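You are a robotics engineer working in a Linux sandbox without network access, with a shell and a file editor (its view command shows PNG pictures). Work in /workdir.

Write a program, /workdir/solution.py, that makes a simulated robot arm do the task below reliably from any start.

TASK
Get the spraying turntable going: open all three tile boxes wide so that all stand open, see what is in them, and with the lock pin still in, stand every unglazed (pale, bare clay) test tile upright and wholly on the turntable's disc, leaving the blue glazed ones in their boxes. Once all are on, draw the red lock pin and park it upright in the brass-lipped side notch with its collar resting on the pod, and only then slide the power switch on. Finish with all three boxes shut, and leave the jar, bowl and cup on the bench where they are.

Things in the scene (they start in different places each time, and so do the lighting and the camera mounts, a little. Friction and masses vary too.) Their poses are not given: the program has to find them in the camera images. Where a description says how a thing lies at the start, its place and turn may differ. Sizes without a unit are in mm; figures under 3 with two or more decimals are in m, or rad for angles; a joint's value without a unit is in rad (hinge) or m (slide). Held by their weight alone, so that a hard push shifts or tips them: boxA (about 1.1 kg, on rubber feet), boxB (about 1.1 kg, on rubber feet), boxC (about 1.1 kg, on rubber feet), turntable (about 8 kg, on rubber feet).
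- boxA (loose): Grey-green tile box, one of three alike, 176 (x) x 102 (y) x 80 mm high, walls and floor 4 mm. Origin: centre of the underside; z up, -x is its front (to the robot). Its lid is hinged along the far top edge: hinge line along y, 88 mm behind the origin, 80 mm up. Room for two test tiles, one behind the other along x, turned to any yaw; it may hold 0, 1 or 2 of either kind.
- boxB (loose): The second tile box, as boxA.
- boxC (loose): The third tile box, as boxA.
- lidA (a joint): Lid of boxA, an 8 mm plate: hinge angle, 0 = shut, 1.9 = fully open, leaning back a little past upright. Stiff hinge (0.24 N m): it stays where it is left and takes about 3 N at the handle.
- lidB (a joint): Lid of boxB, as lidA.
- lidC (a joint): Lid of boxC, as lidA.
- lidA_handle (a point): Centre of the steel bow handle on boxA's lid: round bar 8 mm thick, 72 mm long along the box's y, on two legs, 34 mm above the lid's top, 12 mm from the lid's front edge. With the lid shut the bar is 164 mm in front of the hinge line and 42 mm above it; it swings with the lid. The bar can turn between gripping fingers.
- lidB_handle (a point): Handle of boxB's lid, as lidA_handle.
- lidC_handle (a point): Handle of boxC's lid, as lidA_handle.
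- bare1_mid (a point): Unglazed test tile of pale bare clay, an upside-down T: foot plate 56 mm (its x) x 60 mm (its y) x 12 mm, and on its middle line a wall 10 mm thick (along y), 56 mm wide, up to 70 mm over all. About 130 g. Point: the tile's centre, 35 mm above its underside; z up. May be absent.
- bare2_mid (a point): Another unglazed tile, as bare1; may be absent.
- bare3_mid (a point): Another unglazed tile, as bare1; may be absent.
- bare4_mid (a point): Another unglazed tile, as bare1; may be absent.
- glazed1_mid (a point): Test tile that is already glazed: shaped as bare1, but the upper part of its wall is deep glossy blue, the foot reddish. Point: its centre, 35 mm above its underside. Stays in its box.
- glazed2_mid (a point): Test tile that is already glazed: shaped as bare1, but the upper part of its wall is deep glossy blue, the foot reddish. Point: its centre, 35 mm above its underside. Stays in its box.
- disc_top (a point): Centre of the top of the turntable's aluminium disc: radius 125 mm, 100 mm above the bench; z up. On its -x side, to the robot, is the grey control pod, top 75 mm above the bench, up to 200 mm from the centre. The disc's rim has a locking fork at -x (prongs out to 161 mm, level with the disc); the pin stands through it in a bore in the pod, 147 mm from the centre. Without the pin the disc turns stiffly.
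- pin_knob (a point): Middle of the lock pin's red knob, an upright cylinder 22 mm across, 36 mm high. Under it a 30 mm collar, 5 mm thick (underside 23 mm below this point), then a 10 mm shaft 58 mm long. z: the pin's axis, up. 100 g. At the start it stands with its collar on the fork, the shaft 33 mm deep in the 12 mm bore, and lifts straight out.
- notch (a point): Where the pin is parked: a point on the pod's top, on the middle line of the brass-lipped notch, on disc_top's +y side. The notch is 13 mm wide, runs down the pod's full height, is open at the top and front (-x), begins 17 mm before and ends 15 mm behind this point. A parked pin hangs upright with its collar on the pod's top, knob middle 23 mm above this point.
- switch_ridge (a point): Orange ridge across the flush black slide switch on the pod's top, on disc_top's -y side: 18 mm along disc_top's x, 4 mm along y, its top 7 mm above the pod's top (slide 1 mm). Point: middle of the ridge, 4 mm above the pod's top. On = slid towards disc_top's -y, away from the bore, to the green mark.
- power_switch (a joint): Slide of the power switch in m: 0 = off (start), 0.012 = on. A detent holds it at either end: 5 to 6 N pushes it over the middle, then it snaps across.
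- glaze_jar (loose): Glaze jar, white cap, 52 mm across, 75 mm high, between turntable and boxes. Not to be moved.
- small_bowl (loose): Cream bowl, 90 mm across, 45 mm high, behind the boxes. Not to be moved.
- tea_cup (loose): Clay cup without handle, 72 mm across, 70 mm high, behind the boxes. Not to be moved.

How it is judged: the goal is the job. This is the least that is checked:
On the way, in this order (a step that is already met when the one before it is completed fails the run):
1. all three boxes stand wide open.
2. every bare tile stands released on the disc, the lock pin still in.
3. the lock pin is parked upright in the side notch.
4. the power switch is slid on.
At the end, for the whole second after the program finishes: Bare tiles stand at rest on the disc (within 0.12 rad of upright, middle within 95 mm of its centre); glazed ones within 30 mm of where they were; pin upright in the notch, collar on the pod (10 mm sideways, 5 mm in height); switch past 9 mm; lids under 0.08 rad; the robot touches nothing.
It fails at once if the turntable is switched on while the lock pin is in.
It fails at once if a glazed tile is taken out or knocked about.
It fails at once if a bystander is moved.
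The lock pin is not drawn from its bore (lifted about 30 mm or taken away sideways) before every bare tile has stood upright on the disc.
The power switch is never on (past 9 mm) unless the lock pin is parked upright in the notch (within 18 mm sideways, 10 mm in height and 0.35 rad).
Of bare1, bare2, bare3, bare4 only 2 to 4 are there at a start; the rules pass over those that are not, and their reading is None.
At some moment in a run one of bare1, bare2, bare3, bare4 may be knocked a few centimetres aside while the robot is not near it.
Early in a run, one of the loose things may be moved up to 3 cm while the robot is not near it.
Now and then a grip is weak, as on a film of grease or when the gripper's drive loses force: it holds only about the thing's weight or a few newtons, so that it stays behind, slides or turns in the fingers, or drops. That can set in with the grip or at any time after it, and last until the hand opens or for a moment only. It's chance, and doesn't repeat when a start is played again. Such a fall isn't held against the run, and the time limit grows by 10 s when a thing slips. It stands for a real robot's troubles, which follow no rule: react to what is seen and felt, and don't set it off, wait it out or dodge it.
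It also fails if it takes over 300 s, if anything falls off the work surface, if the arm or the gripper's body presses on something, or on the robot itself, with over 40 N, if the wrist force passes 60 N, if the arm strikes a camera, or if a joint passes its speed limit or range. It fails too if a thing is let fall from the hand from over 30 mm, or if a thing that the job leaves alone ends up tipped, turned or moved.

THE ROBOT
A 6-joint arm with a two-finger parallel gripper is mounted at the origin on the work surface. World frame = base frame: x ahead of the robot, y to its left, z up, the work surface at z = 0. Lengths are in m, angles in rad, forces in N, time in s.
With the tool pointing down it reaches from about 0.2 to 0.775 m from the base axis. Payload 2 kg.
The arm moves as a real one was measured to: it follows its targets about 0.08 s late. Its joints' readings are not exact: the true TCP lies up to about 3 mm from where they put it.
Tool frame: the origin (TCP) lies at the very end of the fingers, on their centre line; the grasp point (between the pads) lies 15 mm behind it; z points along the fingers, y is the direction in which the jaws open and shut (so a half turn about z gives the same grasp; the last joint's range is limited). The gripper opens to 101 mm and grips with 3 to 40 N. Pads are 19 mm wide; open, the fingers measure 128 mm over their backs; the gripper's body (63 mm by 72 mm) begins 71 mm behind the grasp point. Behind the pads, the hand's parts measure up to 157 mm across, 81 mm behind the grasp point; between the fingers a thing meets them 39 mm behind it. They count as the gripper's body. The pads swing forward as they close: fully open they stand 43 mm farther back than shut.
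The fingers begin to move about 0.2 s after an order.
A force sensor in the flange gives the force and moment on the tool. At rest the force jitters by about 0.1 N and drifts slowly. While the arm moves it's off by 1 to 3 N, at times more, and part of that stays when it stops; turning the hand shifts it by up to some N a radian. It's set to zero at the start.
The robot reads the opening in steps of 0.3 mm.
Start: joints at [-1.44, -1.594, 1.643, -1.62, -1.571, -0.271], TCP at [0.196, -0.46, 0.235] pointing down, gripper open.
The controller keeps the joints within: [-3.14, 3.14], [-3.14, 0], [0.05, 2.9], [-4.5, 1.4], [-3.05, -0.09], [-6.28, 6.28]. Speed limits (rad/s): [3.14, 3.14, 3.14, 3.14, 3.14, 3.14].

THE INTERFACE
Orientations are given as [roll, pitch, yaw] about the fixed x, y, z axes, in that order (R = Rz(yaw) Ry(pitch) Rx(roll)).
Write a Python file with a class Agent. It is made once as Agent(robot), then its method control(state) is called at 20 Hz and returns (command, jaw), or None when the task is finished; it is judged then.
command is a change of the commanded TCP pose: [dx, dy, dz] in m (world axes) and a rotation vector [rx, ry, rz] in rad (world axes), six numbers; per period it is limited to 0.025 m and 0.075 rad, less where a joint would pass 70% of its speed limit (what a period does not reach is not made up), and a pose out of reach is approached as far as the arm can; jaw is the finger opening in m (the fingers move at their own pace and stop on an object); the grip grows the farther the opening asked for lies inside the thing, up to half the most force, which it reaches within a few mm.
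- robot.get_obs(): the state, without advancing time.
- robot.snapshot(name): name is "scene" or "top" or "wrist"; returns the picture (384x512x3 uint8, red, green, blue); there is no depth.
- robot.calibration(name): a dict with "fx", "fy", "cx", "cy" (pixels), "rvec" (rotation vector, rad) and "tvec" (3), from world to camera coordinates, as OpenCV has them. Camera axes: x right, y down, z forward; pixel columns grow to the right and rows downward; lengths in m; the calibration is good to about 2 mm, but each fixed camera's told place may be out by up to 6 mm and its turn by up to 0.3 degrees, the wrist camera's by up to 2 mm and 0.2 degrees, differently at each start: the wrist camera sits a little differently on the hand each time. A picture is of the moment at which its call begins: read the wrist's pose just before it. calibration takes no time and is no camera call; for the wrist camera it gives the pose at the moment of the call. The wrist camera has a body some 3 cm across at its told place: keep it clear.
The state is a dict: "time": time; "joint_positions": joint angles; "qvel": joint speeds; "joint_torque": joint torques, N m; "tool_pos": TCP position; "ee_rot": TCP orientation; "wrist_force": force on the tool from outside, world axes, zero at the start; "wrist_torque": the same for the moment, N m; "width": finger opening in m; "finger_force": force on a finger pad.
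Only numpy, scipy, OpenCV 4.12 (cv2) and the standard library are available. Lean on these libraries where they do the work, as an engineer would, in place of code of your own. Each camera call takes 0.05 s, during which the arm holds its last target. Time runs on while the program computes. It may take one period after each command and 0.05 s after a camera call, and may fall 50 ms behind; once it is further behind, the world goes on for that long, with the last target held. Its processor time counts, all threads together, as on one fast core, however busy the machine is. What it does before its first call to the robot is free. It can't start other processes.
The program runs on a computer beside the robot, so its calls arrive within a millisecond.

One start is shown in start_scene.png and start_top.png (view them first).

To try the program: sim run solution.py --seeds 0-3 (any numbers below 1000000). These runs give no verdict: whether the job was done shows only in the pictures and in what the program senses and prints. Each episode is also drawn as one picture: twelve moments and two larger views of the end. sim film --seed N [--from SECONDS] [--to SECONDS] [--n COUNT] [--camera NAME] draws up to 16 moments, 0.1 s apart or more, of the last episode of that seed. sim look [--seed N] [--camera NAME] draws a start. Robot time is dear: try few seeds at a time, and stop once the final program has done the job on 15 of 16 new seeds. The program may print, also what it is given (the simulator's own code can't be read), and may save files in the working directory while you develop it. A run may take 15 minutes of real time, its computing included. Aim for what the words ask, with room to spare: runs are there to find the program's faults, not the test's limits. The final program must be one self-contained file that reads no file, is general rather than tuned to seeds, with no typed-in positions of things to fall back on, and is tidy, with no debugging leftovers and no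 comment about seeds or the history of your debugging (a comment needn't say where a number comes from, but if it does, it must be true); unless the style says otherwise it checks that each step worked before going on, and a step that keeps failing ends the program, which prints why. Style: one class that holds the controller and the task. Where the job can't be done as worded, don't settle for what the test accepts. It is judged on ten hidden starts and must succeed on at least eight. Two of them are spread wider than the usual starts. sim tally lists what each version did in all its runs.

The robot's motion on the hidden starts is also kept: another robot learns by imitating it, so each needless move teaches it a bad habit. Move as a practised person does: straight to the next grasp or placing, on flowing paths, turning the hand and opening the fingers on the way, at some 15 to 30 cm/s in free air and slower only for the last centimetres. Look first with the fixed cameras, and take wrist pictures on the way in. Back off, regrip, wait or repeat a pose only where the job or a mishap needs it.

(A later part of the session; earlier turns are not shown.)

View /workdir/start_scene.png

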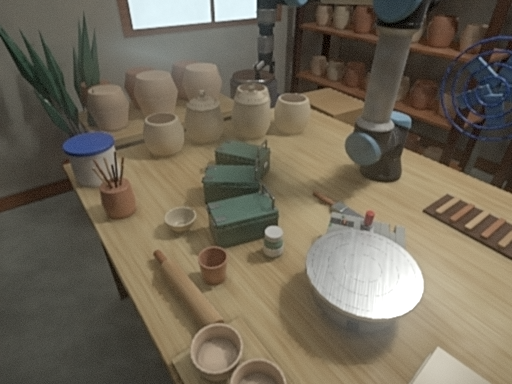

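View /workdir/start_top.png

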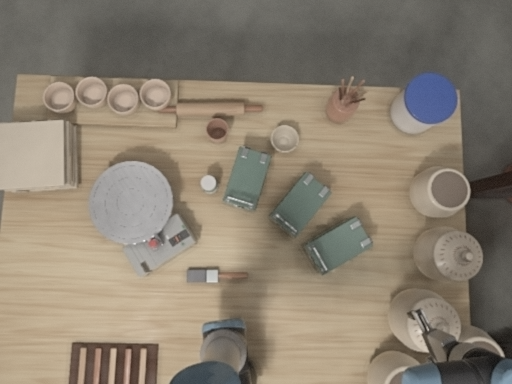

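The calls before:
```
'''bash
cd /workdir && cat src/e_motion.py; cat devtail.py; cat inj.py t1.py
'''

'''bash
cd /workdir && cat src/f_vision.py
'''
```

```text
    # ------------------------------------------------------------------ motion

    def shape(self, legs, spacing=0.001):
        """Dense path and its speed limits along legs (pose, speed, corner rounding)."""
        legs = list(legs)
        speed = np.linalg.norm(self.velocity * METRIC)
        if speed > CREEP:
            first = (legs[0][0] - self.cmd) * METRIC
            distance = max(np.linalg.norm(first), 1e-6)
            swerve = 1 - first @ (self.velocity * METRIC) / (distance * speed)
            lead = max(min(0.1, 0.3 * distance / speed), 0.35 * swerve * speed / ACCEL)
            legs.insert(0, (self.cmd + lead * self.velocity, legs[0][1], 1.0))
        corners = np.array([self.cmd] + [leg[0] for leg in legs])
        lengths = np.maximum(np.linalg.norm(np.diff(corners, axis=0) * METRIC, axis=1), 1e-6)
        units = np.diff(corners, axis=0) / lengths[:, None]
        path, limits, before = [corners[:1]], [[legs[0][1]]], 0.0
        for i, (corner, limit, rounding) in enumerate(legs):
            after = min(rounding, lengths[i] - before, 0.6 * lengths[i + 1]) if i + 1 < len(legs) else 0
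            start = corner - after * units[i]
            count = int((lengths[i] - before - after) / spacing) + 1
            path.append(np.linspace(path[-1][-1], start, count + 1)[1:])
            limits.append(np.full(count, limit))
            if after > 0:
                t = np.linspace(0, 1, int(2 * after / spacing) + 3)[1:, None]
                path.append(corner + after * (t ** 2 * units[i + 1] - (1 - t) ** 2 * units[i]))
                limits.append(limit + (legs[i + 1][1] - limit) * t[:, 0])
            before = after
        path, limits = np.vstack(path), np.concatenate(limits)
        distinct = np.r_[True, np.linalg.norm(np.diff(path, axis=0) * METRIC, axis=1) > 1e-6]
        return path[distinct], limits[distinct]

    def plan(self, *legs):
        """Queue a smooth run along the legs, taking over from the present motion."""
        path, limits = self.shape(legs)
        if len(path) < 3:
            self.queue = deque(path[-1:])
            return
        moves = np.diff(path, axis=0)
        lengths = np.linalg.norm(moves * METRIC, axis=1)
        elbow = 2 * np.arccos(np.minimum(self.reach(path) / 0.817, 1))
        times = np.max([np.linalg.norm(moves[:, :3], axis=1) / limits[1:],
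                        np.linalg.norm(moves[:, 3:], axis=1) / TURN_RATE,
                        np.abs(np.diff(elbow)) / ELBOW_RATE,
                        np.abs(np.diff(np.arctan2(path[:, 1], path[:, 0]) - path[:, 3])) / WRIST_RATE], 0)
        bend = np.linalg.norm(np.diff(moves * METRIC / lengths[:, None], axis=0), axis=1)
        cornering = np.maximum(0.6 * (lengths[1:] + lengths[:-1]) / (bend + 1e-9), CREEP ** 2)
        start = np.linalg.norm(self.velocity * METRIC) ** 2
        gain = 2 * ACCEL * np.r_[0, np.cumsum(lengths)]
        squared = np.r_[start, np.minimum((lengths / times)[:-1] ** 2, cornering), 0]
        squared[:-1] = np.maximum(squared, start - 2 * gain)[:-1]
        squared = np.minimum.accumulate(squared - gain) + gain
        squared = np.minimum.accumulate((squared + gain)[::-1])[::-1] - gain
        speeds = np.sqrt(np.maximum(squared, 0))
        clock = np.r_[0, np.cumsum(2 * lengths / (speeds[1:] + speeds[:-1] + 1e-9))]
        ticks = np.arange(1, np.ceil(clock[-1] / PERIOD) + 1) * PERIOD
        self.queue = deque(np.stack([np.interp(ticks, clock, column) for column in path.T], 1))

    def obstacles(self):
        """Everything tall that is known, as oriented blocks: axes, centres, half sizes."""
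        blocks = []

        def add(frame, centre, half):
            blocks.append((self.yawed(frame[3]), self.to_world(frame, centre), half))

        for box in self.boxes:
            add(box.frame, (0, 0, BOX_TOP / 2), (*BOX_HALF, BOX_TOP / 2))
            axes, hinge = self.lid_axes(box.frame, box.angle)
            blocks.append((axes, hinge + axes @ (-0.088, 0, 0.004), (*BOX_HALF, 0.004)))
            blocks.append((axes, hinge + axes @ (BAR[0], 0, 0.027), (0.004, 0.04, 0.019)))
        for turn in (0, np.pi / 4):
            add(self.table + [0, 0, 0, turn], (0, 0, DISC_TOP / 2), (0.105, 0.105, DISC_TOP / 2))
        add(self.table, (np.mean(POD_X), 0, POD_TOP / 2), (np.ptp(POD_X) / 2, POD_Y[1], POD_TOP / 2))
        if self.pin is not None:
            add(np.r_[self.pin, self.table[3]], (0, 0, 0), (0.016, 0.016, PIN_TOP))
        for tile in self.placed:
            for centre, half in TILE:
                add(tile.frame, centre, half)
        return [np.array(column) for column in zip(*blocks)]

    def clearance(self, poses, balls, blocks):
        """For each pose, the least gap between the blocks and balls fixed to the hand."""
        poses, balls = np.array(poses), np.array(balls)
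        centres = balls[:, :3] @ self.axes(poses).transpose(0, 2, 1) + poses[:, None, :3]
        local = (centres.reshape(1, -1, 3) - blocks[1][:, None]) @ blocks[0]
        excess = np.abs(local) - blocks[2][:, None]
        gaps = np.linalg.norm(np.maximum(excess, 0), axis=-1) + np.minimum(excess.max(-1), 0)
        return (gaps.min(0).reshape(len(poses), -1) - balls[:, 3]).min(1)

    def travel(self, goals, height, ending, load=()):
        """Plan the shortest clear way: out along the fingers, across, and in towards a goal.

        The way in begins `height` behind the goal, and ending(goal) gives its legs.
        Of several goals the handiest is taken and returned.
        """
        blocks = self.obstacles()

        def cost(goal):
            gap = self.clearance([goal, self.backed(goal, height)], HAND[-1:], blocks).min()
            return abs(goal[3] - self.cmd[3]) + 400 * max(0, 0.015 - gap)

        goal = min(goals, key=cost)
        best = -np.inf, None
        for out, back, pull in DETOURS:
            leave, enter = self.backed(self.cmd, self.way_out + out), self.backed(goal, height + back)
            legs = [(leave, BRISK, 0.05)] if self.way_out + out > 0 else []
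            if pull:
                middle = (leave + enter) / 2
                middle[:2] *= 1 - pull / np.linalg.norm(middle[:2])
                legs.append((middle, FAST, 0.15))
            legs += [(enter, FAST, 0.05), *ending(goal)]
            path = self.shape(legs, 0.015)[0]
            first, last = (np.linalg.norm((path - p) * METRIC, axis=1).argmin() for p in (leave, enter))
            gap = self.clearance(path[min(first, last):max(first, last) + 1], [*HAND, *load], blocks).min()
            if self.reach(path).max() > MAX_REACH + 0.01:
                gap -= 0.05
            if gap > best[0] + 0.002:
                best = gap, legs, leave, enter
            if gap > 0.012:
                break
        self.plan(*best[1])
        queue = np.array(self.queue)
        self.left_at, self.entered_at = (
            len(queue) - np.linalg.norm((queue - p) * METRIC, axis=1).argmin() for p in best[2:])
        self.way_out = 0.0
        return goal

    def approach(self, goals, height, stop):
        """Set off for the handiest goal, to halt `stop` short of it unless planned further."""
        return self.travel(goals, height, lambda goal: [(self.backed(goal, stop), BRISK, 0)])

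    def withdraw(self):
        """Draw back until the fingers are free, and stop."""
        self.plan((self.backed(self.cmd, self.way_out), BRISK, 0))
        self.way_out = 0.0
        yield from self.follow()

    def follow(self, remaining=0):
        """Go on until that many periods of the queued motion are left."""
        while len(self.queue) > remaining:
            yield

    def pause(self, seconds):
        for _ in range(round(seconds / PERIOD)):
            yield

    def halt(self):
        """Brake along the present direction."""
        self.queue = deque(self.cmd + np.cumsum([0.6, 0.3])[:, None] * self.velocity * PERIOD)

    def relieve(self):
        """After a touch, take the target back to where the lagging hand is."""
        self.queue = deque([np.r_[self.state["tool_pos"], self.cmd[3:]]])
        yield
        self.velocity = np.zeros(6)

    def touching(self, direction, limit):
        """Whether a force against the direction has just set in. Fast motion is noisier."""
        before = np.median(list(self.forces)[:4], axis=0)
        fast = np.linalg.norm(self.velocity[:3]) > 0.05
        return (before - self.forces[-1]) @ direction > limit + 4 * fast

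    def arrived(self):
        return not self.queue and np.abs(self.state["qvel"]).max() < 0.02

    def feel(self, direction, limit, remaining=0):
        """Follow the queue, but stop at a touch; True if there was one."""
        while not (len(self.queue) <= remaining if remaining else self.arrived()):
            if self.touching(direction, limit):
                yield from self.relieve()
                return True
            yield
        return False

    def reach_in(self, goal, clear, opening):
        """Come straight in over the last `clear` and start closing; False if something is in the way."""
        fingers = self.axes(goal)[:, 2]
        distance = (goal - self.cmd)[:3] @ fingers
        self.plan((self.backed(goal, np.clip(clear, 0.02, max(0.02, distance - 0.01))), BRISK, 0.015),
                  (self.backed(goal, 0.012), BRISK * 0.7, 0.006), (goal, SLOW, 0))
        if (yield from self.feel(fingers, 8, remaining=2)):
            return False
        self.jaw = opening
        return True

    def gripped(self, thickness):
        """Wait for the fingers to close; whether they hold something that thick firmly."""
        for _ in range(18):
            width = self.state["width"]
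            yield
            steady = width - self.state["width"] < 0.001 and not self.queue
            if steady and self.state["finger_force"] > WEAK and abs(width - thickness) < 0.004:
                return True
        return False

    def carry(self, goal, thickness, weak=WEAK):
        """Follow the queue with a load, down to a touch over the goal.

        Returns "down", or "weak" or "lost" as soon as the grip fails.
        """
        faint = 0
        while not self.arrived():
            force = self.state["finger_force"]
            faint = faint + 1 if force < weak else 0
            if self.state["width"] < thickness - 0.005 or faint > 1 and force < 0.2:
                self.halt()
                return "lost"
            if faint > 1:
                return "weak"
            if np.linalg.norm((self.cmd - goal)[:2]) < 0.002 and self.velocity[2] < 0 and self.touching(-UP, 4):
                yield from self.relieve()
                break
            yield
        return "down"

    def put_down(self, goal, thickness, clear):
        """With a failing grip, bring the load to just above its rest; "down" or "lost".

        The fingers creep once they could strike a load that has already fallen into place.
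        """
        height, legs = self.cmd[2] - goal[2], []
        if np.linalg.norm((self.cmd - goal)[:2]) > 0.002:
            legs.append((self.raised(goal, max(height - 0.01, clear)), FAST, 0.02))
        if legs or height > 0.035:
            legs.append((self.raised(goal, 0.035), BRISK, 0.002))
        self.plan(*legs, (self.raised(goal, 0.016 if legs else min(height, 0.016)), 1.5 * CREEP, 0))
        return (yield from self.carry(goal, thickness, weak=0.2))

    def lowering(self, goal, speed=BRISK):
        """Legs that bring a load down to a goal and on, gently, until it should touch."""
        return [(self.raised(goal, 0.02), speed, 0.008), (self.raised(goal, 0.001), SLOW, 0.002),
                (self.raised(goal, -0.01), 1.5 * CREEP, 0)]

    def look_at(self, point):
        """Go and take a wrist picture of a point from above everything."""
        azimuth = np.arctan2(point[1], point[0])
        yaw = self.nearest(self.cmd[3], azimuth - np.pi)
        yaw = np.clip(yaw, azimuth - 1.5 * np.pi, azimuth - 0.5 * np.pi)
        pose = np.r_[point[:2] - 0.04 * np.array([np.cos(yaw), np.sin(yaw)]), 0.275, yaw, 0, 0]
        self.travel([pose], 0.0, lambda goal: [])
        yield from self.follow()
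        return self.look("wrist")

    def release(self, opening, way_out):
        """Open the fingers and note how far the hand must draw back before it is free."""
        self.jaw, self.way_out = opening, way_out
        goal = min(opening - 0.001, self.state["width"] + 0.004)
        for _ in range(20):
            yield
            if self.state["width"] > goal and not self.queue:
                return


import pickle as _pk, time as _tm
np.set_printoptions(precision=4, suppress=True, linewidth=200)
_A = Agent
class Agent(_A):
    def __init__(s, robot):
        s.log=[]; s.pics=[]; s.ev=[]
        super().__init__(robot)
        s.key=int(abs(robot.calibration("top")["tvec"][0])*1e9)%1000000
        print('key',s.key); s.saved=0
    def stack(s):
        g=s.steps; n=[]
        while g is not None and hasattr(g,'gi_code'): n.append(g.gi_code.co_name); g=g.gi_yieldfrom
        return '/'.join(n[1:])
    def develop(s,cam,cal,st,pic):
        import sys
        v=super().develop(cam,cal,st,pic)
        s.pics.append((sys._getframe(2).f_code.co_name,cam,cal,pic,st,dict(top=s.top_shift.copy(),cam=s.camera_shift.copy(),table=None if s.table is None else s.table.copy(),boxes=[(b.frame.copy(),b.angle) for b in s.boxes])))
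        return v
    def search_tiles(s,view,chart,floor,*a,**k):
        r=yield from super().search_tiles(view,chart,floor,*a,**k)
        s.ev.append((s.state['time'],'tiles',len(s.pics)-1,[(t.frame.copy(),t.score,[UPRIGHT is t.posture,ON_END is t.posture]) for t in r])); return r
    def find_lid_angle(s,v,f):
        r=super().find_lid_angle(v,f); s.ev.append((s.state['time'],'angle',len(s.pics)-1,r)); return r
    def control(s,st):
        t=_tm.process_time()
        try: r=super().control(st)
        except Exception:
            import traceback; print(traceback.format_exc()); r=None
        s.log.append(dict(st,cmd=s.cmd.copy(),jaw=s.jaw,cpu=_tm.process_time()-t,stack=s.stack()))
        if r is None or np.linalg.norm(st['wrist_force'])>38 and st['time']>s.saved+1:
            s.saved=st['time']; _pk.dump((s.log,s.pics,s.ev),open(f'd/r_{s.key}.pkl','wb'))
        return r

K={0: 114395, 1: 475287, 2: 731323, 3: 129788, 4: 698539, 5: 555995, 6: 783724, 7: 391902, 8: 565677, 9: 385674, 10: 632864, 11: 776140}
_B=Agent
class Agent(_B):
    n=0; t0=None; act=None
    def control(s,st):
        r=super().control(st)
        if r is None: return r
        k=s.stack()
        hold=('set_down' in k or 'hang_pin' in k or 'swing_lid' in k) and s.jaw<.015 and 'release' not in k
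        if hold and s.t0 is None:
            s.t0=st['time']; s.act={K[a]:b for a,b in PLAN.items()}[s.key].get(s.n); s.n+=1
            if s.act: print('inject',s.n-1,round(st['time'],1),k.split('/')[-2:],s.act)
        if not hold: s.t0=None
        if hold and s.act and s.t0+s.act[0]<st['time']<s.t0+s.act[0]+s.act[2]: return r[0],s.act[1]
        return r

K={0: 114395, 1: 475287, 2: 731323, 3: 129788, 4: 698539, 5: 555995, 6: 783724, 7: 391902, 8: 565677, 9: 385674, 10: 632864, 11: 776140}
_B=Agent
class Agent(_B):
    n=0; t0=None; act=None
    def control(s,st):
        r=super().control(st)
        if r is None: return r
        k=s.stack()
        hold=('set_down' in k or 'hang_pin' in k or 'swing_lid' in k) and s.jaw<.015 and 'release' not in k
        if hold and s.t0 is None:
            s.t0=st['time']; s.act={K[a]:b for a,b in PLAN.items()}[s.key].get(s.n); s.n+=1
            if s.act: print('inject',s.n-1,round(st['time'],1),k.split('/')[-2:],s.act)
        if not hold: s.t0=None
        if hold and s.act and s.t0+s.act[0]<st['time']<s.t0+s.act[0]+s.act[2]: return r[0],s.act[1]
        return r

PLAN={3:{0:(0,.011,.3),2:(.6,.011,.3),5:(.1,.0098,9),7:(1.0,.0098,9),9:(1.45,.011,.2),11:(.05,.0218,9),12:(.6,.0218,9),13:(.6,.0218,9),14:(.9,.011,.3)},
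      5:{3:(1.35,.011,.2),5:(1.75,.011,.2),7:(.5,.023,.2)},
      0:{3:(1.45,.011,.2),5:(1.1,.011,.2),7:(.62,.023,.2)}}
```

```text
    # ------------------------------------------------------------------ pictures

    def look(self, camera):
        """A picture with its corrected calibration and shadow-proof colour channels."""
        calibration = self.robot.calibration(camera)
        state = self.robot.get_obs()
        return self.develop(camera, calibration, state, self.robot.snapshot(camera))

    def develop(self, camera, calibration, state, picture):
        r, g, b = cv2.split(picture.astype(np.float32))
        light = (r + g + b) / 3 + 10
        view = SimpleNamespace(
            rot=cv2.Rodrigues(np.asarray(calibration["rvec"], float))[0],
            focal=np.array([calibration["fx"], calibration["fy"]]),
            centre=np.array([calibration["cx"], calibration["cy"]]),
            hand=Rotation.from_euler("xyz", state["ee_rot"]).as_matrix(), tcp=state["tool_pos"],
            image=cv2.merge([(g - r) / light, 0.25 * np.log(light), (b - g) / light,
                             np.ones_like(light)]))
        view.eye = -view.rot.T @ calibration["tvec"]
        if camera == "top":
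            view.eye -= self.top_shift
        elif camera == "wrist":
            view.eye -= view.hand @ self.camera_shift
            view.image[..., SEEN] = self.hand_mask(view, state["width"])
        return view

    @staticmethod
    def wood(view, channel):
        """The bench's value in a channel: the median over the picture's yellowish parts."""
        pixels = view.image[::4, ::4]
        bench = (pixels[..., GREEN] < -0.04) & (pixels[..., BLUE] < -0.08) & (pixels[..., SEEN] > 0)
        return float(np.median(pixels[..., channel][bench])) if bench.any() else 0.0

    def hand_mask(self, view, width):
        """1 where the wrist camera sees past the hand, else 0."""
        mask = np.ones(view.image.shape[:2], np.uint8)
        gap = width / 2 - 0.001
        parts = [product((-0.032, 0.032), (-0.037, 0.037), (-0.086, -0.135))]
        for s in (-1, 1):
            parts.append(product((-0.011, 0.011), (s * gap, s * (gap + 0.015)), (0, -0.04)))
            parts.append((x, s * y, z) for x in (-0.012, 0.017) for y, z in
                         ((gap, -0.035), (gap + 0.03, -0.04), (0.035, -0.1), (0, -0.1)))
        for part in parts:
            outline = self.project(view, np.array(list(part)) @ view.hand.T + view.tcp)
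            cv2.fillConvexPoly(mask, cv2.convexHull(outline.astype(np.int32)), 0)
        return mask

    @staticmethod
    def project(view, points):
        p = (points - view.eye) @ view.rot.T
        return p[..., :2] / p[..., 2:] * view.focal + view.centre

    def sample(self, view, points):
        """All channels at a 2-D array of world points; zero outside the picture."""
        return cv2.remap(view.image, self.project(view, points).astype(np.float32), None,
                         cv2.INTER_LINEAR)

    @staticmethod
    def grid(half, step):
        """Coordinates of a centred grid, x along the columns and y along the rows."""
        nx, ny = np.round(np.asarray(half) / step).astype(int)
        return np.meshgrid(np.arange(-nx, nx + 1) * step, np.arange(-ny, ny + 1) * step)

    def flatten(self, view, frame, half, step):
        """The picture as if seen straight down on the level plane through the frame."""
        x, y = self.grid(half, step)
        return self.sample(view, self.to_world(frame, np.stack([x, y, 0 * x], -1)))

    def match(self, view, template, step, frame, span, turns=(0.0,), limits=(-1, 1)):
        """Best frame, within span of the given one, for a flat template of greenness."""
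        span = np.round(np.broadcast_to(span, 2) / step) * step
        half = (np.array(template.shape[::-1]) - 1) / 2 * step + span
        best = frame, -1.0
        for turn in turns:
            turned = frame + [0, 0, 0, turn]
            flat = np.clip(self.flatten(view, turned, half, step)[..., GREEN], *limits)
            scores = cv2.matchTemplate(flat, template.astype(np.float32), cv2.TM_CCOEFF_NORMED)
            _, score, _, at = cv2.minMaxLoc(scores)
            if score > best[1]:
                best = np.r_[self.to_world(turned, [*(np.array(at) * step - span), 0]), turned[3]], score
        return best

    @staticmethod
    def outline(lines, step=0.003):
        """Points, tangents, normals and channels along lines (start, end, normal, channel).

        The channel's value falls across the line in the direction of the normal.
        """
        rows = []
        for start, end, normal, channel in lines:
            span = np.subtract(end, start)
            length = np.linalg.norm(span)
            points = np.linspace(start, end, max(2, int(length / step)))
            rows.append(np.c_[points, np.tile([*span / length, *normal, channel], (len(points), 1))])
        rows = np.vstack(rows)
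        return rows[:, :3], rows[:, 3:6], rows[:, 6:9], rows[:, 9].astype(int)

    def fit(self, view, outline, frame, sigma, spans=(0.005, 0.003)):
        """Fit an outline's frame to the picture's edges; also the share of points that agree."""
        points, tangents, normals, channels = outline
        guess, sigma, rows = np.array(frame), np.array(sigma), np.arange(len(points))
        for span in spans:
            turn = self.yawed(frame[3]).T
            world, offsets = self.to_world(frame, points), np.linspace(-span, span, 25)
            values = self.sample(view, world[:, None] + offsets[:, None] * (normals @ turn)[:, None])
            profile = cv2.GaussianBlur(values[rows, :, channels], (5, 1), 1.2)
            pixel = np.linalg.norm(world[0] - view.eye) / view.focal[0]
            fall = (profile[:, :-2] - profile[:, 2:]) * 6 * pixel / span
            peak = np.clip(fall.argmax(1), 1, fall.shape[1] - 2)
            a, b, c = (fall[rows, peak + k] for k in (-1, 0, 1))
            shift = np.clip(0.5 * (a - c) / np.minimum(a - 2 * b + c, -1e-9), -1, 1)
            edge = world + (offsets[peak + 1] + shift * span / 12)[:, None] * (normals @ turn)
            pixels = self.project(view, edge)
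            along = self.project(view, edge + 0.001 * tangents @ turn) - pixels
            across = along[:, ::-1] * [1, -1] / np.linalg.norm(along, axis=1)[:, None]
            visible = values[..., SEEN].min(1) > 0.5
            usable = visible & (b > 0.008)

            def residuals(f):
                error = ((self.project(view, self.to_world(f, points)) - pixels) * across).sum(1)
                return np.r_[np.arctan(error) * usable, (f - guess) / sigma]

            result = least_squares(residuals, frame, x_scale=sigma, max_nfev=15)
            frame = result.x
        agree = usable & (np.abs(result.fun[:len(points)]) < np.arctan(1.2))
        return frame, agree.sum() / max(visible.sum(), len(points) / 2)

    @staticmethod
    def edge_maps(image, blur):
        """Strength (0 to 1) of edges across each of 8 directions."""
        channels = np.ascontiguousarray(image[..., :SEEN]) * np.float32([1, 2.5, 0.5])
        channels = cv2.GaussianBlur(channels, (0, 0), 0.8)
        gx, gy = (cv2.Sobel(channels, cv2.CV_32F, *d, scale=1 / 8) for d in ((1, 0), (0, 1)))
        total = np.ones((1, 3), np.float32)
        xx, xy, yy = (cv2.GaussianBlur(cv2.transform(p, total), (0, 0), blur)
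                      for p in (gx * gx, gx * gy, gy * gy))
        seen = cv2.erode(image[..., SEEN], np.ones((5, 5))) > 0.9
        weight = seen / (xx + yy + np.float32(0.03 ** 2))
        even, odd = (xx - yy) * weight, 2 * xy * weight
        angles = np.arange(8, dtype=np.float32) * np.float32(np.pi / 4)
        return np.stack([np.maximum(np.cos(a) * even + np.sin(a) * odd, 0) for a in angles])

    @staticmethod
    def direction_bin(along):
        """Index into edge_maps for edges running along the given 2-D directions."""
        return np.round(np.arctan2(along[..., 0], -along[..., 1]) * 8 / np.pi).astype(int) % 8

    # ------------------------------------------------------------------ finding things

    def calibrate_wrist(self, view):
        """Correct the wrist camera's place from where it sees the fully open fingers."""
        lines = []
        for s in (-1, 1):
            lines += [((0.0104, s * 0.0628, 0.0488), (0.0104, s * 0.0628, 0.0688), (0, -s, 0), LIGHT),
                      ((0.0104, s * 0.0545, 0.0453), (0.0104, s * 0.0615, 0.0453), (0, 0, 1), LIGHT),
                      ((-0.0086, s * 0.0505, 0.0478), (-0.0086, s * 0.0505, 0.0618), (0, s, 0), LIGHT),
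                      ((0.0069, s * 0.0505, 0.0453), (-0.0061, s * 0.0505, 0.0453), (0, s, 0), LIGHT)]
        view.image[..., SEEN] = 1
        told = np.r_[view.tcp, np.arctan2(view.hand[1, 0], view.hand[0, 0])]
        seen, agreement = self.fit(view, self.outline(lines, 0.001), told,
                                   (0.002, 0.002, 0.002, 0.003), (0.004, 0.002, 0.0015))
        if agreement > 0.4:
            self.camera_shift = view.hand.T @ (seen[:3] - told[:3])

    def match_lid(self, view, frame, span, turns):
        """Coarse frame of a shut box, from its green lid with the two hinge plates."""
        x, y = self.grid((0.1, 0.062), 0.002)
        template = 1.0 * ((abs(x) < 0.089) & (abs(y) < 0.051))
        template[(abs(x - 0.074) < 0.015) & (abs(abs(y) - 0.03) < 0.009)] = 0.35
        found, score = self.match(view, template, 0.002, np.r_[frame[:2], 0.088, frame[3]], span, turns)
        return found * [1, 1, 0, 1], score

    def find_boxes(self, view):
        """Frames of the three shut boxes in the top picture, from right to left."""
        origin, half, step = np.array([0.45, 0, 0.088, 0]), np.array([0.36, 0.72]), 0.004
        flat = self.flatten(view, origin, half, step)
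        green = (flat[..., GREEN] > self.wood(view, GREEN) + 0.16) & (flat[..., BLUE] < 0.1)
        green = cv2.morphologyEx(green.astype(np.uint8), cv2.MORPH_CLOSE, np.ones((2, 2)))
        cores = (cv2.distanceTransform(green, cv2.DIST_L2, 5) * step > 0.028).astype(np.uint8)
        found = []
        for contour in cv2.findContours(cores, cv2.RETR_EXTERNAL, cv2.CHAIN_APPROX_NONE)[0]:
            centre, size, angle = cv2.minAreaRect(contour)
            if min(size) * step > 0.02:
                xy = origin[:2] + np.array(centre) * step - half
                yaw = self.nearest(np.radians(angle + 90 * (size[0] < size[1])),
                                   np.arctan2(xy[1], xy[0]), np.pi)
                found.append(self.match_lid(view, np.r_[xy, 0, yaw], 0.024, np.linspace(-0.2, 0.2, 9)))
        found = sorted((f for f in found if f[1] > 0.6), key=lambda f: -f[1])[:3]
        return sorted((f[0] for f in found), key=lambda f: np.arctan2(f[1], f[0]))

    def find_shut_box(self, view, frame):
        """Exact frame of a shut box in a wrist picture, or None."""
        frame, score = self.match_lid(view, frame, 0.048, np.linspace(-0.24, 0.24, 9))
        far = -np.sign(self.to_local(frame, view.eye)[1])
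        z = 0.088
        lines = [((-0.088, -0.045, z), (-0.088, 0.045, z), (-1, 0, 0), GREEN),
                 ((0.088, -0.014, z), (0.088, 0.014, z), (1, 0, 0), GREEN),
                 ((-0.06, far * 0.051, z), (0.08, far * 0.051, z), (0, far, 0), GREEN)]
        for y in (-0.03, 0.03):
            lines += [((0.064, y + s * 0.009, z + 0.001), (0.084, y + s * 0.009, z + 0.001),
                       (0, -s, 0), GREEN) for s in (-1, 1)]
            lines += [((0.058, y - 0.006, z + 0.001), (0.058, y + 0.006, z + 0.001), (1, 0, 0), GREEN)]
        frame, agreement = self.fit(view, self.outline(lines), frame, (0.01, 0.01, 0.0001, 0.1))
        return frame if score > 0.65 and agreement > 0.5 else None

    def track_box(self, view, box):
        """Follow a box that has been moved, by the green of its open rim."""
        lines = [((-0.088, -0.046, BOX_TOP), (-0.088, 0.046, BOX_TOP), (-1, 0, 0), GREEN)]
        lines += [((-0.082, s * 0.051, BOX_TOP), (0.07, s * 0.051, BOX_TOP), (0, s, 0), GREEN)
                  for s in (-1, 1)]
        rim = self.outline(lines, 0.005)
        x, y = (g.ravel() for g in self.grid((0.042, 0.042), 0.002))
        shifts = np.c_[x, y, 0 * x]
        best = -np.inf, box.frame
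        for turn in np.linspace(-0.15, 0.15, 7):
            frame = box.frame + [0, 0, 0, turn]
            flat = self.flatten(view, frame + [0, 0, BOX_TOP, 0], (0.136, 0.1), 0.002)
            green = np.where(flat[..., SEEN] > 0.9, flat[..., GREEN], np.nan)
            inside, outside = (np.round((rim[0] + d * rim[2] + [0.136, 0.1, 0]) / 0.002).astype(int)
                               for d in (-0.002, 0.004))
            steps = np.round(shifts / 0.002).astype(int) @ [1, flat.shape[1], 0]
            contrast = [green.take(steps[:, None] + p @ [1, flat.shape[1], 0]) for p in (inside, outside)]
            scores = np.nan_to_num(contrast[0] - contrast[1]).mean(1)
            if scores.max() > best[0]:
                best = scores.max(), np.r_[self.to_world(frame, shifts[scores.argmax()]), frame[3]]
        frame, agreement = self.fit(view, rim, best[1], (0.01, 0.01, 0.0001, 0.1))
        moved = np.linalg.norm((frame - box.frame) * [1, 1, 0, BOX_HALF[0]])
        if best[0] > 0.08 and agreement > 0.45 and moved > 0.006:
            box.frame = frame

    def find_lid_angle(self, view, frame):
        """Hinge angle at which the green lid and its handle fit a wrist picture, or None."""
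        lines = [((-0.176, -0.048, z), (-0.176, 0.048, z), UP, 0) for z in (0, 0.008)]
        lines += [((-0.176, y, z), (-0.1, y, z), UP, 0) for y in (-0.051, 0.051) for z in (0, 0.008)]
        rim, tangents = self.outline(lines, 0.01)[:2]
        bar = BAR + np.linspace(-0.032, 0.032, 12)[:, None] * [0, 1, 0]
        plate = np.array(list(product((-0.15, -0.12, -0.09), (-0.03, -0.01, 0.01, 0.03), (0.004,))))
        angles = np.arange(-0.02, 1.96, 0.01)
        axes = np.array([self.lid_axes(frame, angle)[0].T for angle in angles])
        hinge = self.lid_axes(frame, 0)[1]
        side = np.cross(axes[:, 1], view.eye - BAR @ axes - hinge)
        side = (0.004 * side / np.linalg.norm(side, axis=1)[:, None])[:, None]
        points = np.hstack([bar @ axes + side, bar @ axes - side, rim @ axes]) + hinge
        tangents = np.vstack([np.tile([0, 1, 0], (2 * len(bar), 1)), tangents]) @ axes
        pixels = self.project(view, points)
        bins = self.direction_bin(self.project(view, points + 0.001 * tangents) - pixels)
        u, v = (np.clip(np.round(pixels[..., k]), 0, view.image.shape[1 - k] - 1).astype(int) for k in (0, 1))
        edges = self.edge_maps(view.image, 0.8)[bins, v, u]
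        colour = self.sample(view, plate @ axes + hinge)
        green = ((colour[..., GREEN] > 0.03) | (colour[..., SEEN] < 0.5)).mean(1)
        scores = np.sqrt(edges[:, :2 * len(bar)].mean(1) * edges[:, 2 * len(bar):].mean(1)) * (0.5 + 0.5 * green)
        return angles[scores.argmax()] if scores.max() > 0.3 else None

    def find_disc(self, view, near=None):
        """Centre of the disc in a fixed camera's picture (grey on wood), or None."""
        radius = np.hypot(*self.grid((0.148, 0.148), 0.004))
< truncated lines 257-274 >
...np.stack([centre[0] + BORE_X * np.cos(yaws), centre[1] + BORE_X * np.sin(yaws),
                         0 * yaws + DISC_TOP + 0.035], -1)
        red = cv2.blur(-self.sample(view, ring[None])[..., GREEN], (11, 1))[0]
        return np.r_[centre, 0, yaws[red.argmax()]] if red.max() > 0.3 else None

    def find_pod(self, view, frame):
        """Exact turntable frame from the control pod in a wrist picture, or None."""
        middle = np.array([np.mean(POD_X), np.mean(POD_Y), POD_TOP])
        x, y = self.grid((0.06, 0.11), 0.002)
        template = 1.0 * ((abs(x) < np.ptp(POD_X) / 2) & (abs(y) < np.ptp(POD_Y) / 2))
        template[np.hypot(x + middle[0], y + middle[1]) < DISC_RADIUS] = 1
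        wood = self.wood(view, GREEN)
        found, score = self.match(view, template, 0.002, np.r_[self.to_world(frame, middle), frame[3]],
                                  0.04, np.linspace(-0.16, 0.16, 9), (wood, wood + 0.1))
        z = POD_TOP
        lines = [((POD_X[0], -0.09, z), (POD_X[0], 0.055, z), (-1, 0, 0), GREEN),
                 ((-0.196, POD_Y[0], z), (-0.106, POD_Y[0], z), (0, -1, 0), GREEN),
                 ((-0.196, POD_Y[1], z), (-0.106, POD_Y[1], z), (0, 1, 0), GREEN),
                 ((PLATE_X[0], -0.09, z), (PLATE_X[0], -0.035, z), (1, 0, 0), LIGHT),
                 ((PLATE_X[1], -0.09, z), (PLATE_X[1], -0.035, z), (-1, 0, 0), LIGHT),
                 ((-0.177, PLATE_Y[1], z), (-0.156, PLATE_Y[1], z), (0, -1, 0), LIGHT)]
        lines = [(np.subtract(a, middle), np.subtract(b, middle), n, c) for a, b, n, c in lines]
        found, agreement = self.fit(view, self.outline(lines), found, (0.01, 0.01, 0.003, 0.1))
        frame = np.r_[self.to_world(found, -middle)[:2], 0, found[3]]
        return frame if score > 0.5 and agreement > 0.5 else None

    def find_ridge(self, view):
        """Middle of the switch's orange ridge in the turntable's frame, or None."""
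        x, y = self.grid((np.ptp(PLATE_X) / 2, np.ptp(PLATE_Y) / 2 - 0.004), 0.0005)
        points = np.stack([x + np.mean(PLATE_X), y + np.mean(PLATE_Y), 0 * x + POD_TOP + 0.006], -1)
        colour = self.sample(view, self.to_world(self.table, points))
        redness = -colour[..., GREEN] * np.exp(4 * colour[..., LIGHT]) * colour[..., SEEN]
        orange = (redness > 0.5 * redness.max()) & (colour[..., GREEN] < -0.15)
        return points[orange].mean(0) if 100 < orange.sum() < 900 else None

    def find_knob(self, view, collar, span=0.012):
        """Place of the collar of an upright pin near the given one, or None."""
        x, y = self.grid((0.016, 0.016), 0.001)
        lean = (view.eye - collar)[:2] / (view.eye[2] - collar[2] - 0.005) * 0.036
        knob = np.any([np.hypot(x - t * lean[0], y - t * lean[1]) < 0.011
                       for t in np.linspace(0, 1, 5)], 0)
        found, score = self.match(view, ~knob, 0.001, np.r_[collar + PIN_TOP * UP, 0], span,
                                  limits=(-0.6, -0.2))
        return found[:3] - PIN_TOP * UP if score > 0.6 else None

    @staticmethod
    def hits_tile(origins, directions):
        """Which rays, in a tile's own frame, pass through it."""
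        inverse = 1 / np.where(np.abs(directions) < 1e-9, 1e-9, directions)
        hit = False
        for centre, half in TILE:
            a, b = ((centre + s * (half - 0.0003) - origins) * inverse for s in (-1, 1))
            hit = hit | (np.maximum(np.minimum(a, b).max(-1), 0) < np.maximum(a, b).min(-1))
        return hit

    def tile_outline(self):
        """Points and tangents along the edges of a tile."""
        corners = [(-0.03, 0), (0.03, 0), (0.03, 0.012), (0.005, 0.012), (0.005, TILE_TOP),
                   (-0.005, TILE_TOP), (-0.005, 0.012), (-0.03, 0.012)]
        lines = [((-0.023, *c), (0.023, *c), UP, 0) for c in corners + corners[4:6]]
        for a, b in zip(np.array(corners), np.roll(corners, -1, 0)):
            lines += [((x, *(0.8 * a + 0.2 * b)), (x, *(0.2 * a + 0.8 * b)), UP, 0) for x in (-0.028, 0.028)]
        return self.outline(lines, 0.011)[:2]

    def score_tiles(self, view, chart, posture, place, yaws, half, step):
        """Fit (yaw, y, x) of a tile on a grid round a place: edges plus colour contrast."""
        points, tangents = self.tile_edges
        eye = self.to_local(chart.frame, view.eye)
        xs, ys = self.grid(half, step)
        height, width = chart.colour.shape
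        scores = []
        for yaw in yaws:
            axes, origin = self.yawed(yaw) @ posture.axes, place + self.yawed(yaw) @ posture.origin
            rays = (eye - origin) @ axes - points
            shown = ~self.hits_tile(points, rays)
            rays, edge, along = rays[shown], points[shown], tangents[shown]
            side = np.cross(along, rays)
            side *= 0.0035 / np.linalg.norm(side, axis=1)[:, None]
            beside, rays = np.vstack([edge + side, edge - side]), np.vstack([rays, rays])
            inside = self.hits_tile(beside - rays, rays)
            world = np.vstack([edge, edge + 0.001 * along, beside]) @ axes.T + origin
            scale = eye[2] / (eye[2] - world[:, 2])
            flat = eye[:2] + (world[:, :2] - eye[:2]) * scale[:, None]
            n = len(edge)
            u, v = (np.clip((flat[:, k, None] + scale[:, None] * g) / chart.step + size / 2, 0, size - 1)
                    .astype(np.int32) for k, g, size in ((0, xs[0], width), (1, ys[:, 0], height)))
            v *= width
            v[:n] += (self.direction_bin(flat[n:2 * n] - flat[:n]) * height * width)[:, None].astype(np.int32)
            weights = np.where(inside, 1 / inside.sum(), -0.6 / (~inside).sum()).astype(np.float32)
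            scores.append(chart.edges.take(v[:n, :, None] + u[:n, None]).mean(0) + 0.6 * np.tensordot(
                weights, chart.colour.take(v[2 * n:, :, None] + u[2 * n:, None]), 1))
        return np.array(scores)

    def chart(self, view, frame, half, opening=None):
        """Maps of edges and tile colour on a level plane.

        Within a box's opening both kinds of tile count; in the open only bare clay does, which
        is as red as the bench but less yellow.
        """
        step = max(0.001, 0.7 * np.linalg.norm(view.eye - frame[:3]) / view.focal[0])
        flat = self.flatten(view, frame, half, step)
        red, blue = -flat[..., GREEN], flat[..., BLUE]
        if opening is None:
            shades = np.minimum(red / 0.09, (0.26 - red) / 0.05)
            colour = np.minimum(shades, (blue - self.wood(view, BLUE) - 0.005) / 0.03)
        else:
            x, y = self.grid(half, step)
            flat[..., SEEN] *= (abs(x) < opening[0]) & (abs(y) < opening[1])
            colour = np.maximum(red / 0.11, blue / 0.2)
        colour = np.where(flat[..., SEEN] > 0.9, np.clip(colour, 0, 1), 0.3).astype(np.float32)
        return SimpleNamespace(frame=frame, step=step, colour=colour, edges=self.edge_maps(flat, 1.2))

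    def search_tiles(self, view, chart, floor, centres, half, count, posture=UPRIGHT, allowed=None):
        """Up to `count` tiles on a floor, within `half` of the chart's centres; best first."""
        yaws = np.arange(0, np.pi if posture is UPRIGHT else 2 * np.pi, np.pi / 18)
        shifts = np.dstack([*self.grid(half, 0.003), 0 * self.grid(half, 0.003)[0]])
        peaks = []
        for centre in centres:
            place = np.r_[centre, floor - chart.frame[2]]
            valid = True if allowed is None else allowed(self.to_world(chart.frame, place + shifts))
            if not np.any(valid):
                continue
            scores = self.score_tiles(view, chart, posture, place, yaws, half, 0.003)
            best = scores.max(0) * valid
            for _ in range(min(count, 2)):
                row, column = np.unravel_index(best.argmax(), best.shape)
                shift = shifts[row, column]
                peaks.append((best[row, column], place + shift, yaws[scores[:, row, column].argmax()]))
                best[np.linalg.norm(shifts - shift, axis=-1) < 0.05] = 0
            yield
        tiles = []
        xs, ys = self.grid((0.004, 0.004), 0.001)
        for score, place, yaw in sorted(peaks, key=lambda peak: -peak[0]):
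            centre = self.to_world(chart.frame, place)
            if score < 0.3 or len(tiles) == count:
                break
            if all(np.linalg.norm(centre - tile.frame[:3]) > 0.05 for tile in tiles):
                fine = yaw + np.linspace(-0.15, 0.15, 7)
                scores = self.score_tiles(view, chart, posture, place, fine, (0.004, 0.004), 0.001)
                k, row, column = np.unravel_index(scores.argmax(), scores.shape)
                centre = self.to_world(chart.frame, place + [xs[row, column], ys[row, column], 0])
                tiles.append(SimpleNamespace(frame=np.r_[centre, chart.frame[3] + fine[k]],
                                             score=scores.max(), posture=posture, box=None))
        return sorted((t for t in tiles if t.score > TILE_FOUND), key=lambda t: -t.score)

    def box_chart(self, view, box):
        return self.chart(view, box.frame + [0, 0, BOX_TOP, 0], BOX_HALF + 0.005, BOX_HALF - 0.004)

    def tiles_in_box(self, view, box):
        """The tiles that stand in an open box, each with its kind."""
        self.track_box(view, box)
        yield
        tiles = yield from self.search_tiles(view, self.box_chart(view, box), BOX_FLOOR,
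                                             ((-0.03, 0), (0.03, 0)), (0.03, 0.021), 2)
        for tile in tiles:
            tile.box, tile.kind = box, self.kind_of(view, tile)
        return tiles

    def kind_of(self, view, tile):
        """Bare or glazed, by the colour of the top of a tile's wall; None if that is hidden."""
        top = np.linspace((-0.022, 0, TILE_TOP - 0.002), (0.022, 0, TILE_TOP - 0.002), 9)
        top = self.to_world(tile.frame, top @ tile.posture.axes.T + tile.posture.origin)
        green, _, blue, seen = self.sample(view, top[None])[0].T
        if np.sum((seen > 0.9) & (blue > 0.12)) > 2:
            return "glazed"
        return "bare" if np.sum((seen > 0.9) & (blue < 0) & (green < -0.01) & (green > -0.25)) > 5 else None

    def floor_at(self, points):
        """Height of the surface under points: the disc, the pod or the bench."""
        x, y, _ = np.moveaxis(self.to_local(self.table, points), -1, 0)
        pod = (x > POD_X[0]) & (x < POD_X[1]) & (y > POD_Y[0]) & (y < POD_Y[1])
        return np.where(np.hypot(x, y) < DISC_RADIUS, DISC_TOP, np.where(pod, POD_TOP, 0.0))

    def vacant(self, points, floor, tiles):
        """Which points are over that floor and clear of the tiles."""
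        valid = self.floor_at(points) == floor
        for tile in tiles:
            valid &= np.linalg.norm(points[..., :2] - tile.frame[:2], axis=-1) > 0.048
        return valid

    def find_stray(self, view, near, span, least_score, postures=(UPRIGHT, ON_END, LEANING)):
        """The best bare tile within span of a point that is none of the known ones, or None."""
        known = self.placed + [tile for box in self.boxes for tile in box.tiles or []]

        def outside(points, floor):
            valid = self.vacant(points, floor, known)
            for box in self.boxes:
                valid &= (np.abs(self.to_local(box.frame, points)[..., :2]) > BOX_HALF + 0.01).any(-1)
            return valid

        found = []
        parts = int(np.ceil(span / 0.05))
        centres = list(product((np.arange(parts) * 2 + 1 - parts) * span / parts, repeat=2))
        chart = self.chart(view, np.r_[near[:2], 0.05, 0], (span + 0.1, span + 0.1))
        for floor, posture in product((0.0, POD_TOP, DISC_TOP), postures):
            found += yield from self.search_tiles(view, chart, floor, centres, (span / parts,) * 2, 1,
                                                  posture, lambda points: outside(points, floor))
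        for box in self.boxes:
            if (np.abs(self.to_local(box.frame, np.r_[near[:2], 0])[:2]) < BOX_HALF + span).all():
                chart = self.box_chart(view, box)
                for posture in postures:
                    for tile in (yield from self.search_tiles(
                            view, chart, BOX_FLOOR, ((-0.03, 0), (0.03, 0)), (0.03, 0.024), 2, posture,
                            lambda points: self.vacant(points, 0.0, known))):
                        tile.box = box
                        found.append(tile)
        glazed = [t.frame[:2] for t in found if self.kind_of(view, t) == "glazed"]
        found = [t for t in found if t.score > least_score and self.kind_of(view, t) == "bare"
                 and all(np.linalg.norm(t.frame[:2] - xy) > 0.035 for xy in glazed)]
        return max(found, key=lambda tile: tile.score, default=None)

    def find_fallen_pin(self, view):
        """Frame of a lying pin (middle of its knob, +x towards the knob's end), or None."""
        red = (view.image[..., GREEN] < -0.4) & (view.image[..., BLUE] > -0.15) & (view.image[..., SEEN] > 0)
        _, _, stats, centres = cv2.connectedComponentsWithStats(red.astype(np.uint8))
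        if len(stats) < 2:
            return None
        blob = 1 + stats[1:, cv2.CC_STAT_AREA].argmax()
        ray = np.r_[(centres[blob] - view.centre) / view.focal, 1] @ view.rot
        for floor in (DISC_TOP, POD_TOP, 0.0):
            depth = (floor + 0.012 - view.eye[2]) / ray[2]
            knob = view.eye + depth * ray
            if self.floor_at(knob) == floor:
                break
        if stats[blob, cv2.CC_STAT_AREA] * (depth / view.focal[0]) ** 2 < 5e-4:
            return None
        edges = self.edge_maps(self.flatten(view, np.r_[knob, 0], (0.09, 0.09), 0.001), 1.0)
        sides = np.array([(x, s * y, 0) for s in (-1, 1) for y, xs in
                          ((0.011, np.linspace(-0.014, 0.014, 8)), (0.005, np.linspace(-0.075, -0.028, 16)))
                          for x in xs])
        yaws, scores = np.arange(0, 2 * np.pi, 0.02), []
        for yaw in yaws:
            u, v, _ = np.round(sides @ self.yawed(yaw).T / 0.001 + 90).astype(int).T
            scores.append(edges[self.direction_bin(self.yawed(yaw)[:2, 0]), v, u].mean())
        return np.r_[knob, yaws[np.argmax(scores)]] if max(scores) > 0.35 else None

    def find_bare_bench(self, view):
        """Points of bare bench within easy reach, each with the radius that is free round it."""
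        origin, half, step = np.array([0.3, 0, 0, 0]), (0.3, 0.66), 0.005
        flat = self.flatten(view, origin, half, step)
        off = np.abs(flat[..., :SEEN] - [self.wood(view, channel) for channel in range(SEEN)])
        bare = (off < [0.06, 0.13, 0.07]).all(-1)
        radius = cv2.distanceTransform(bare.astype(np.uint8), cv2.DIST_L2, 5) * step
        x, y = self.grid(half, step)
        spots = np.dstack([x + origin[0], y, radius])[::3, ::3].reshape(-1, 3)
        reach = np.hypot(spots[:, 0], spots[:, 1])
        return spots[(spots[:, 2] > 0.048) & (reach > 0.27) & (reach < 0.56)]
```

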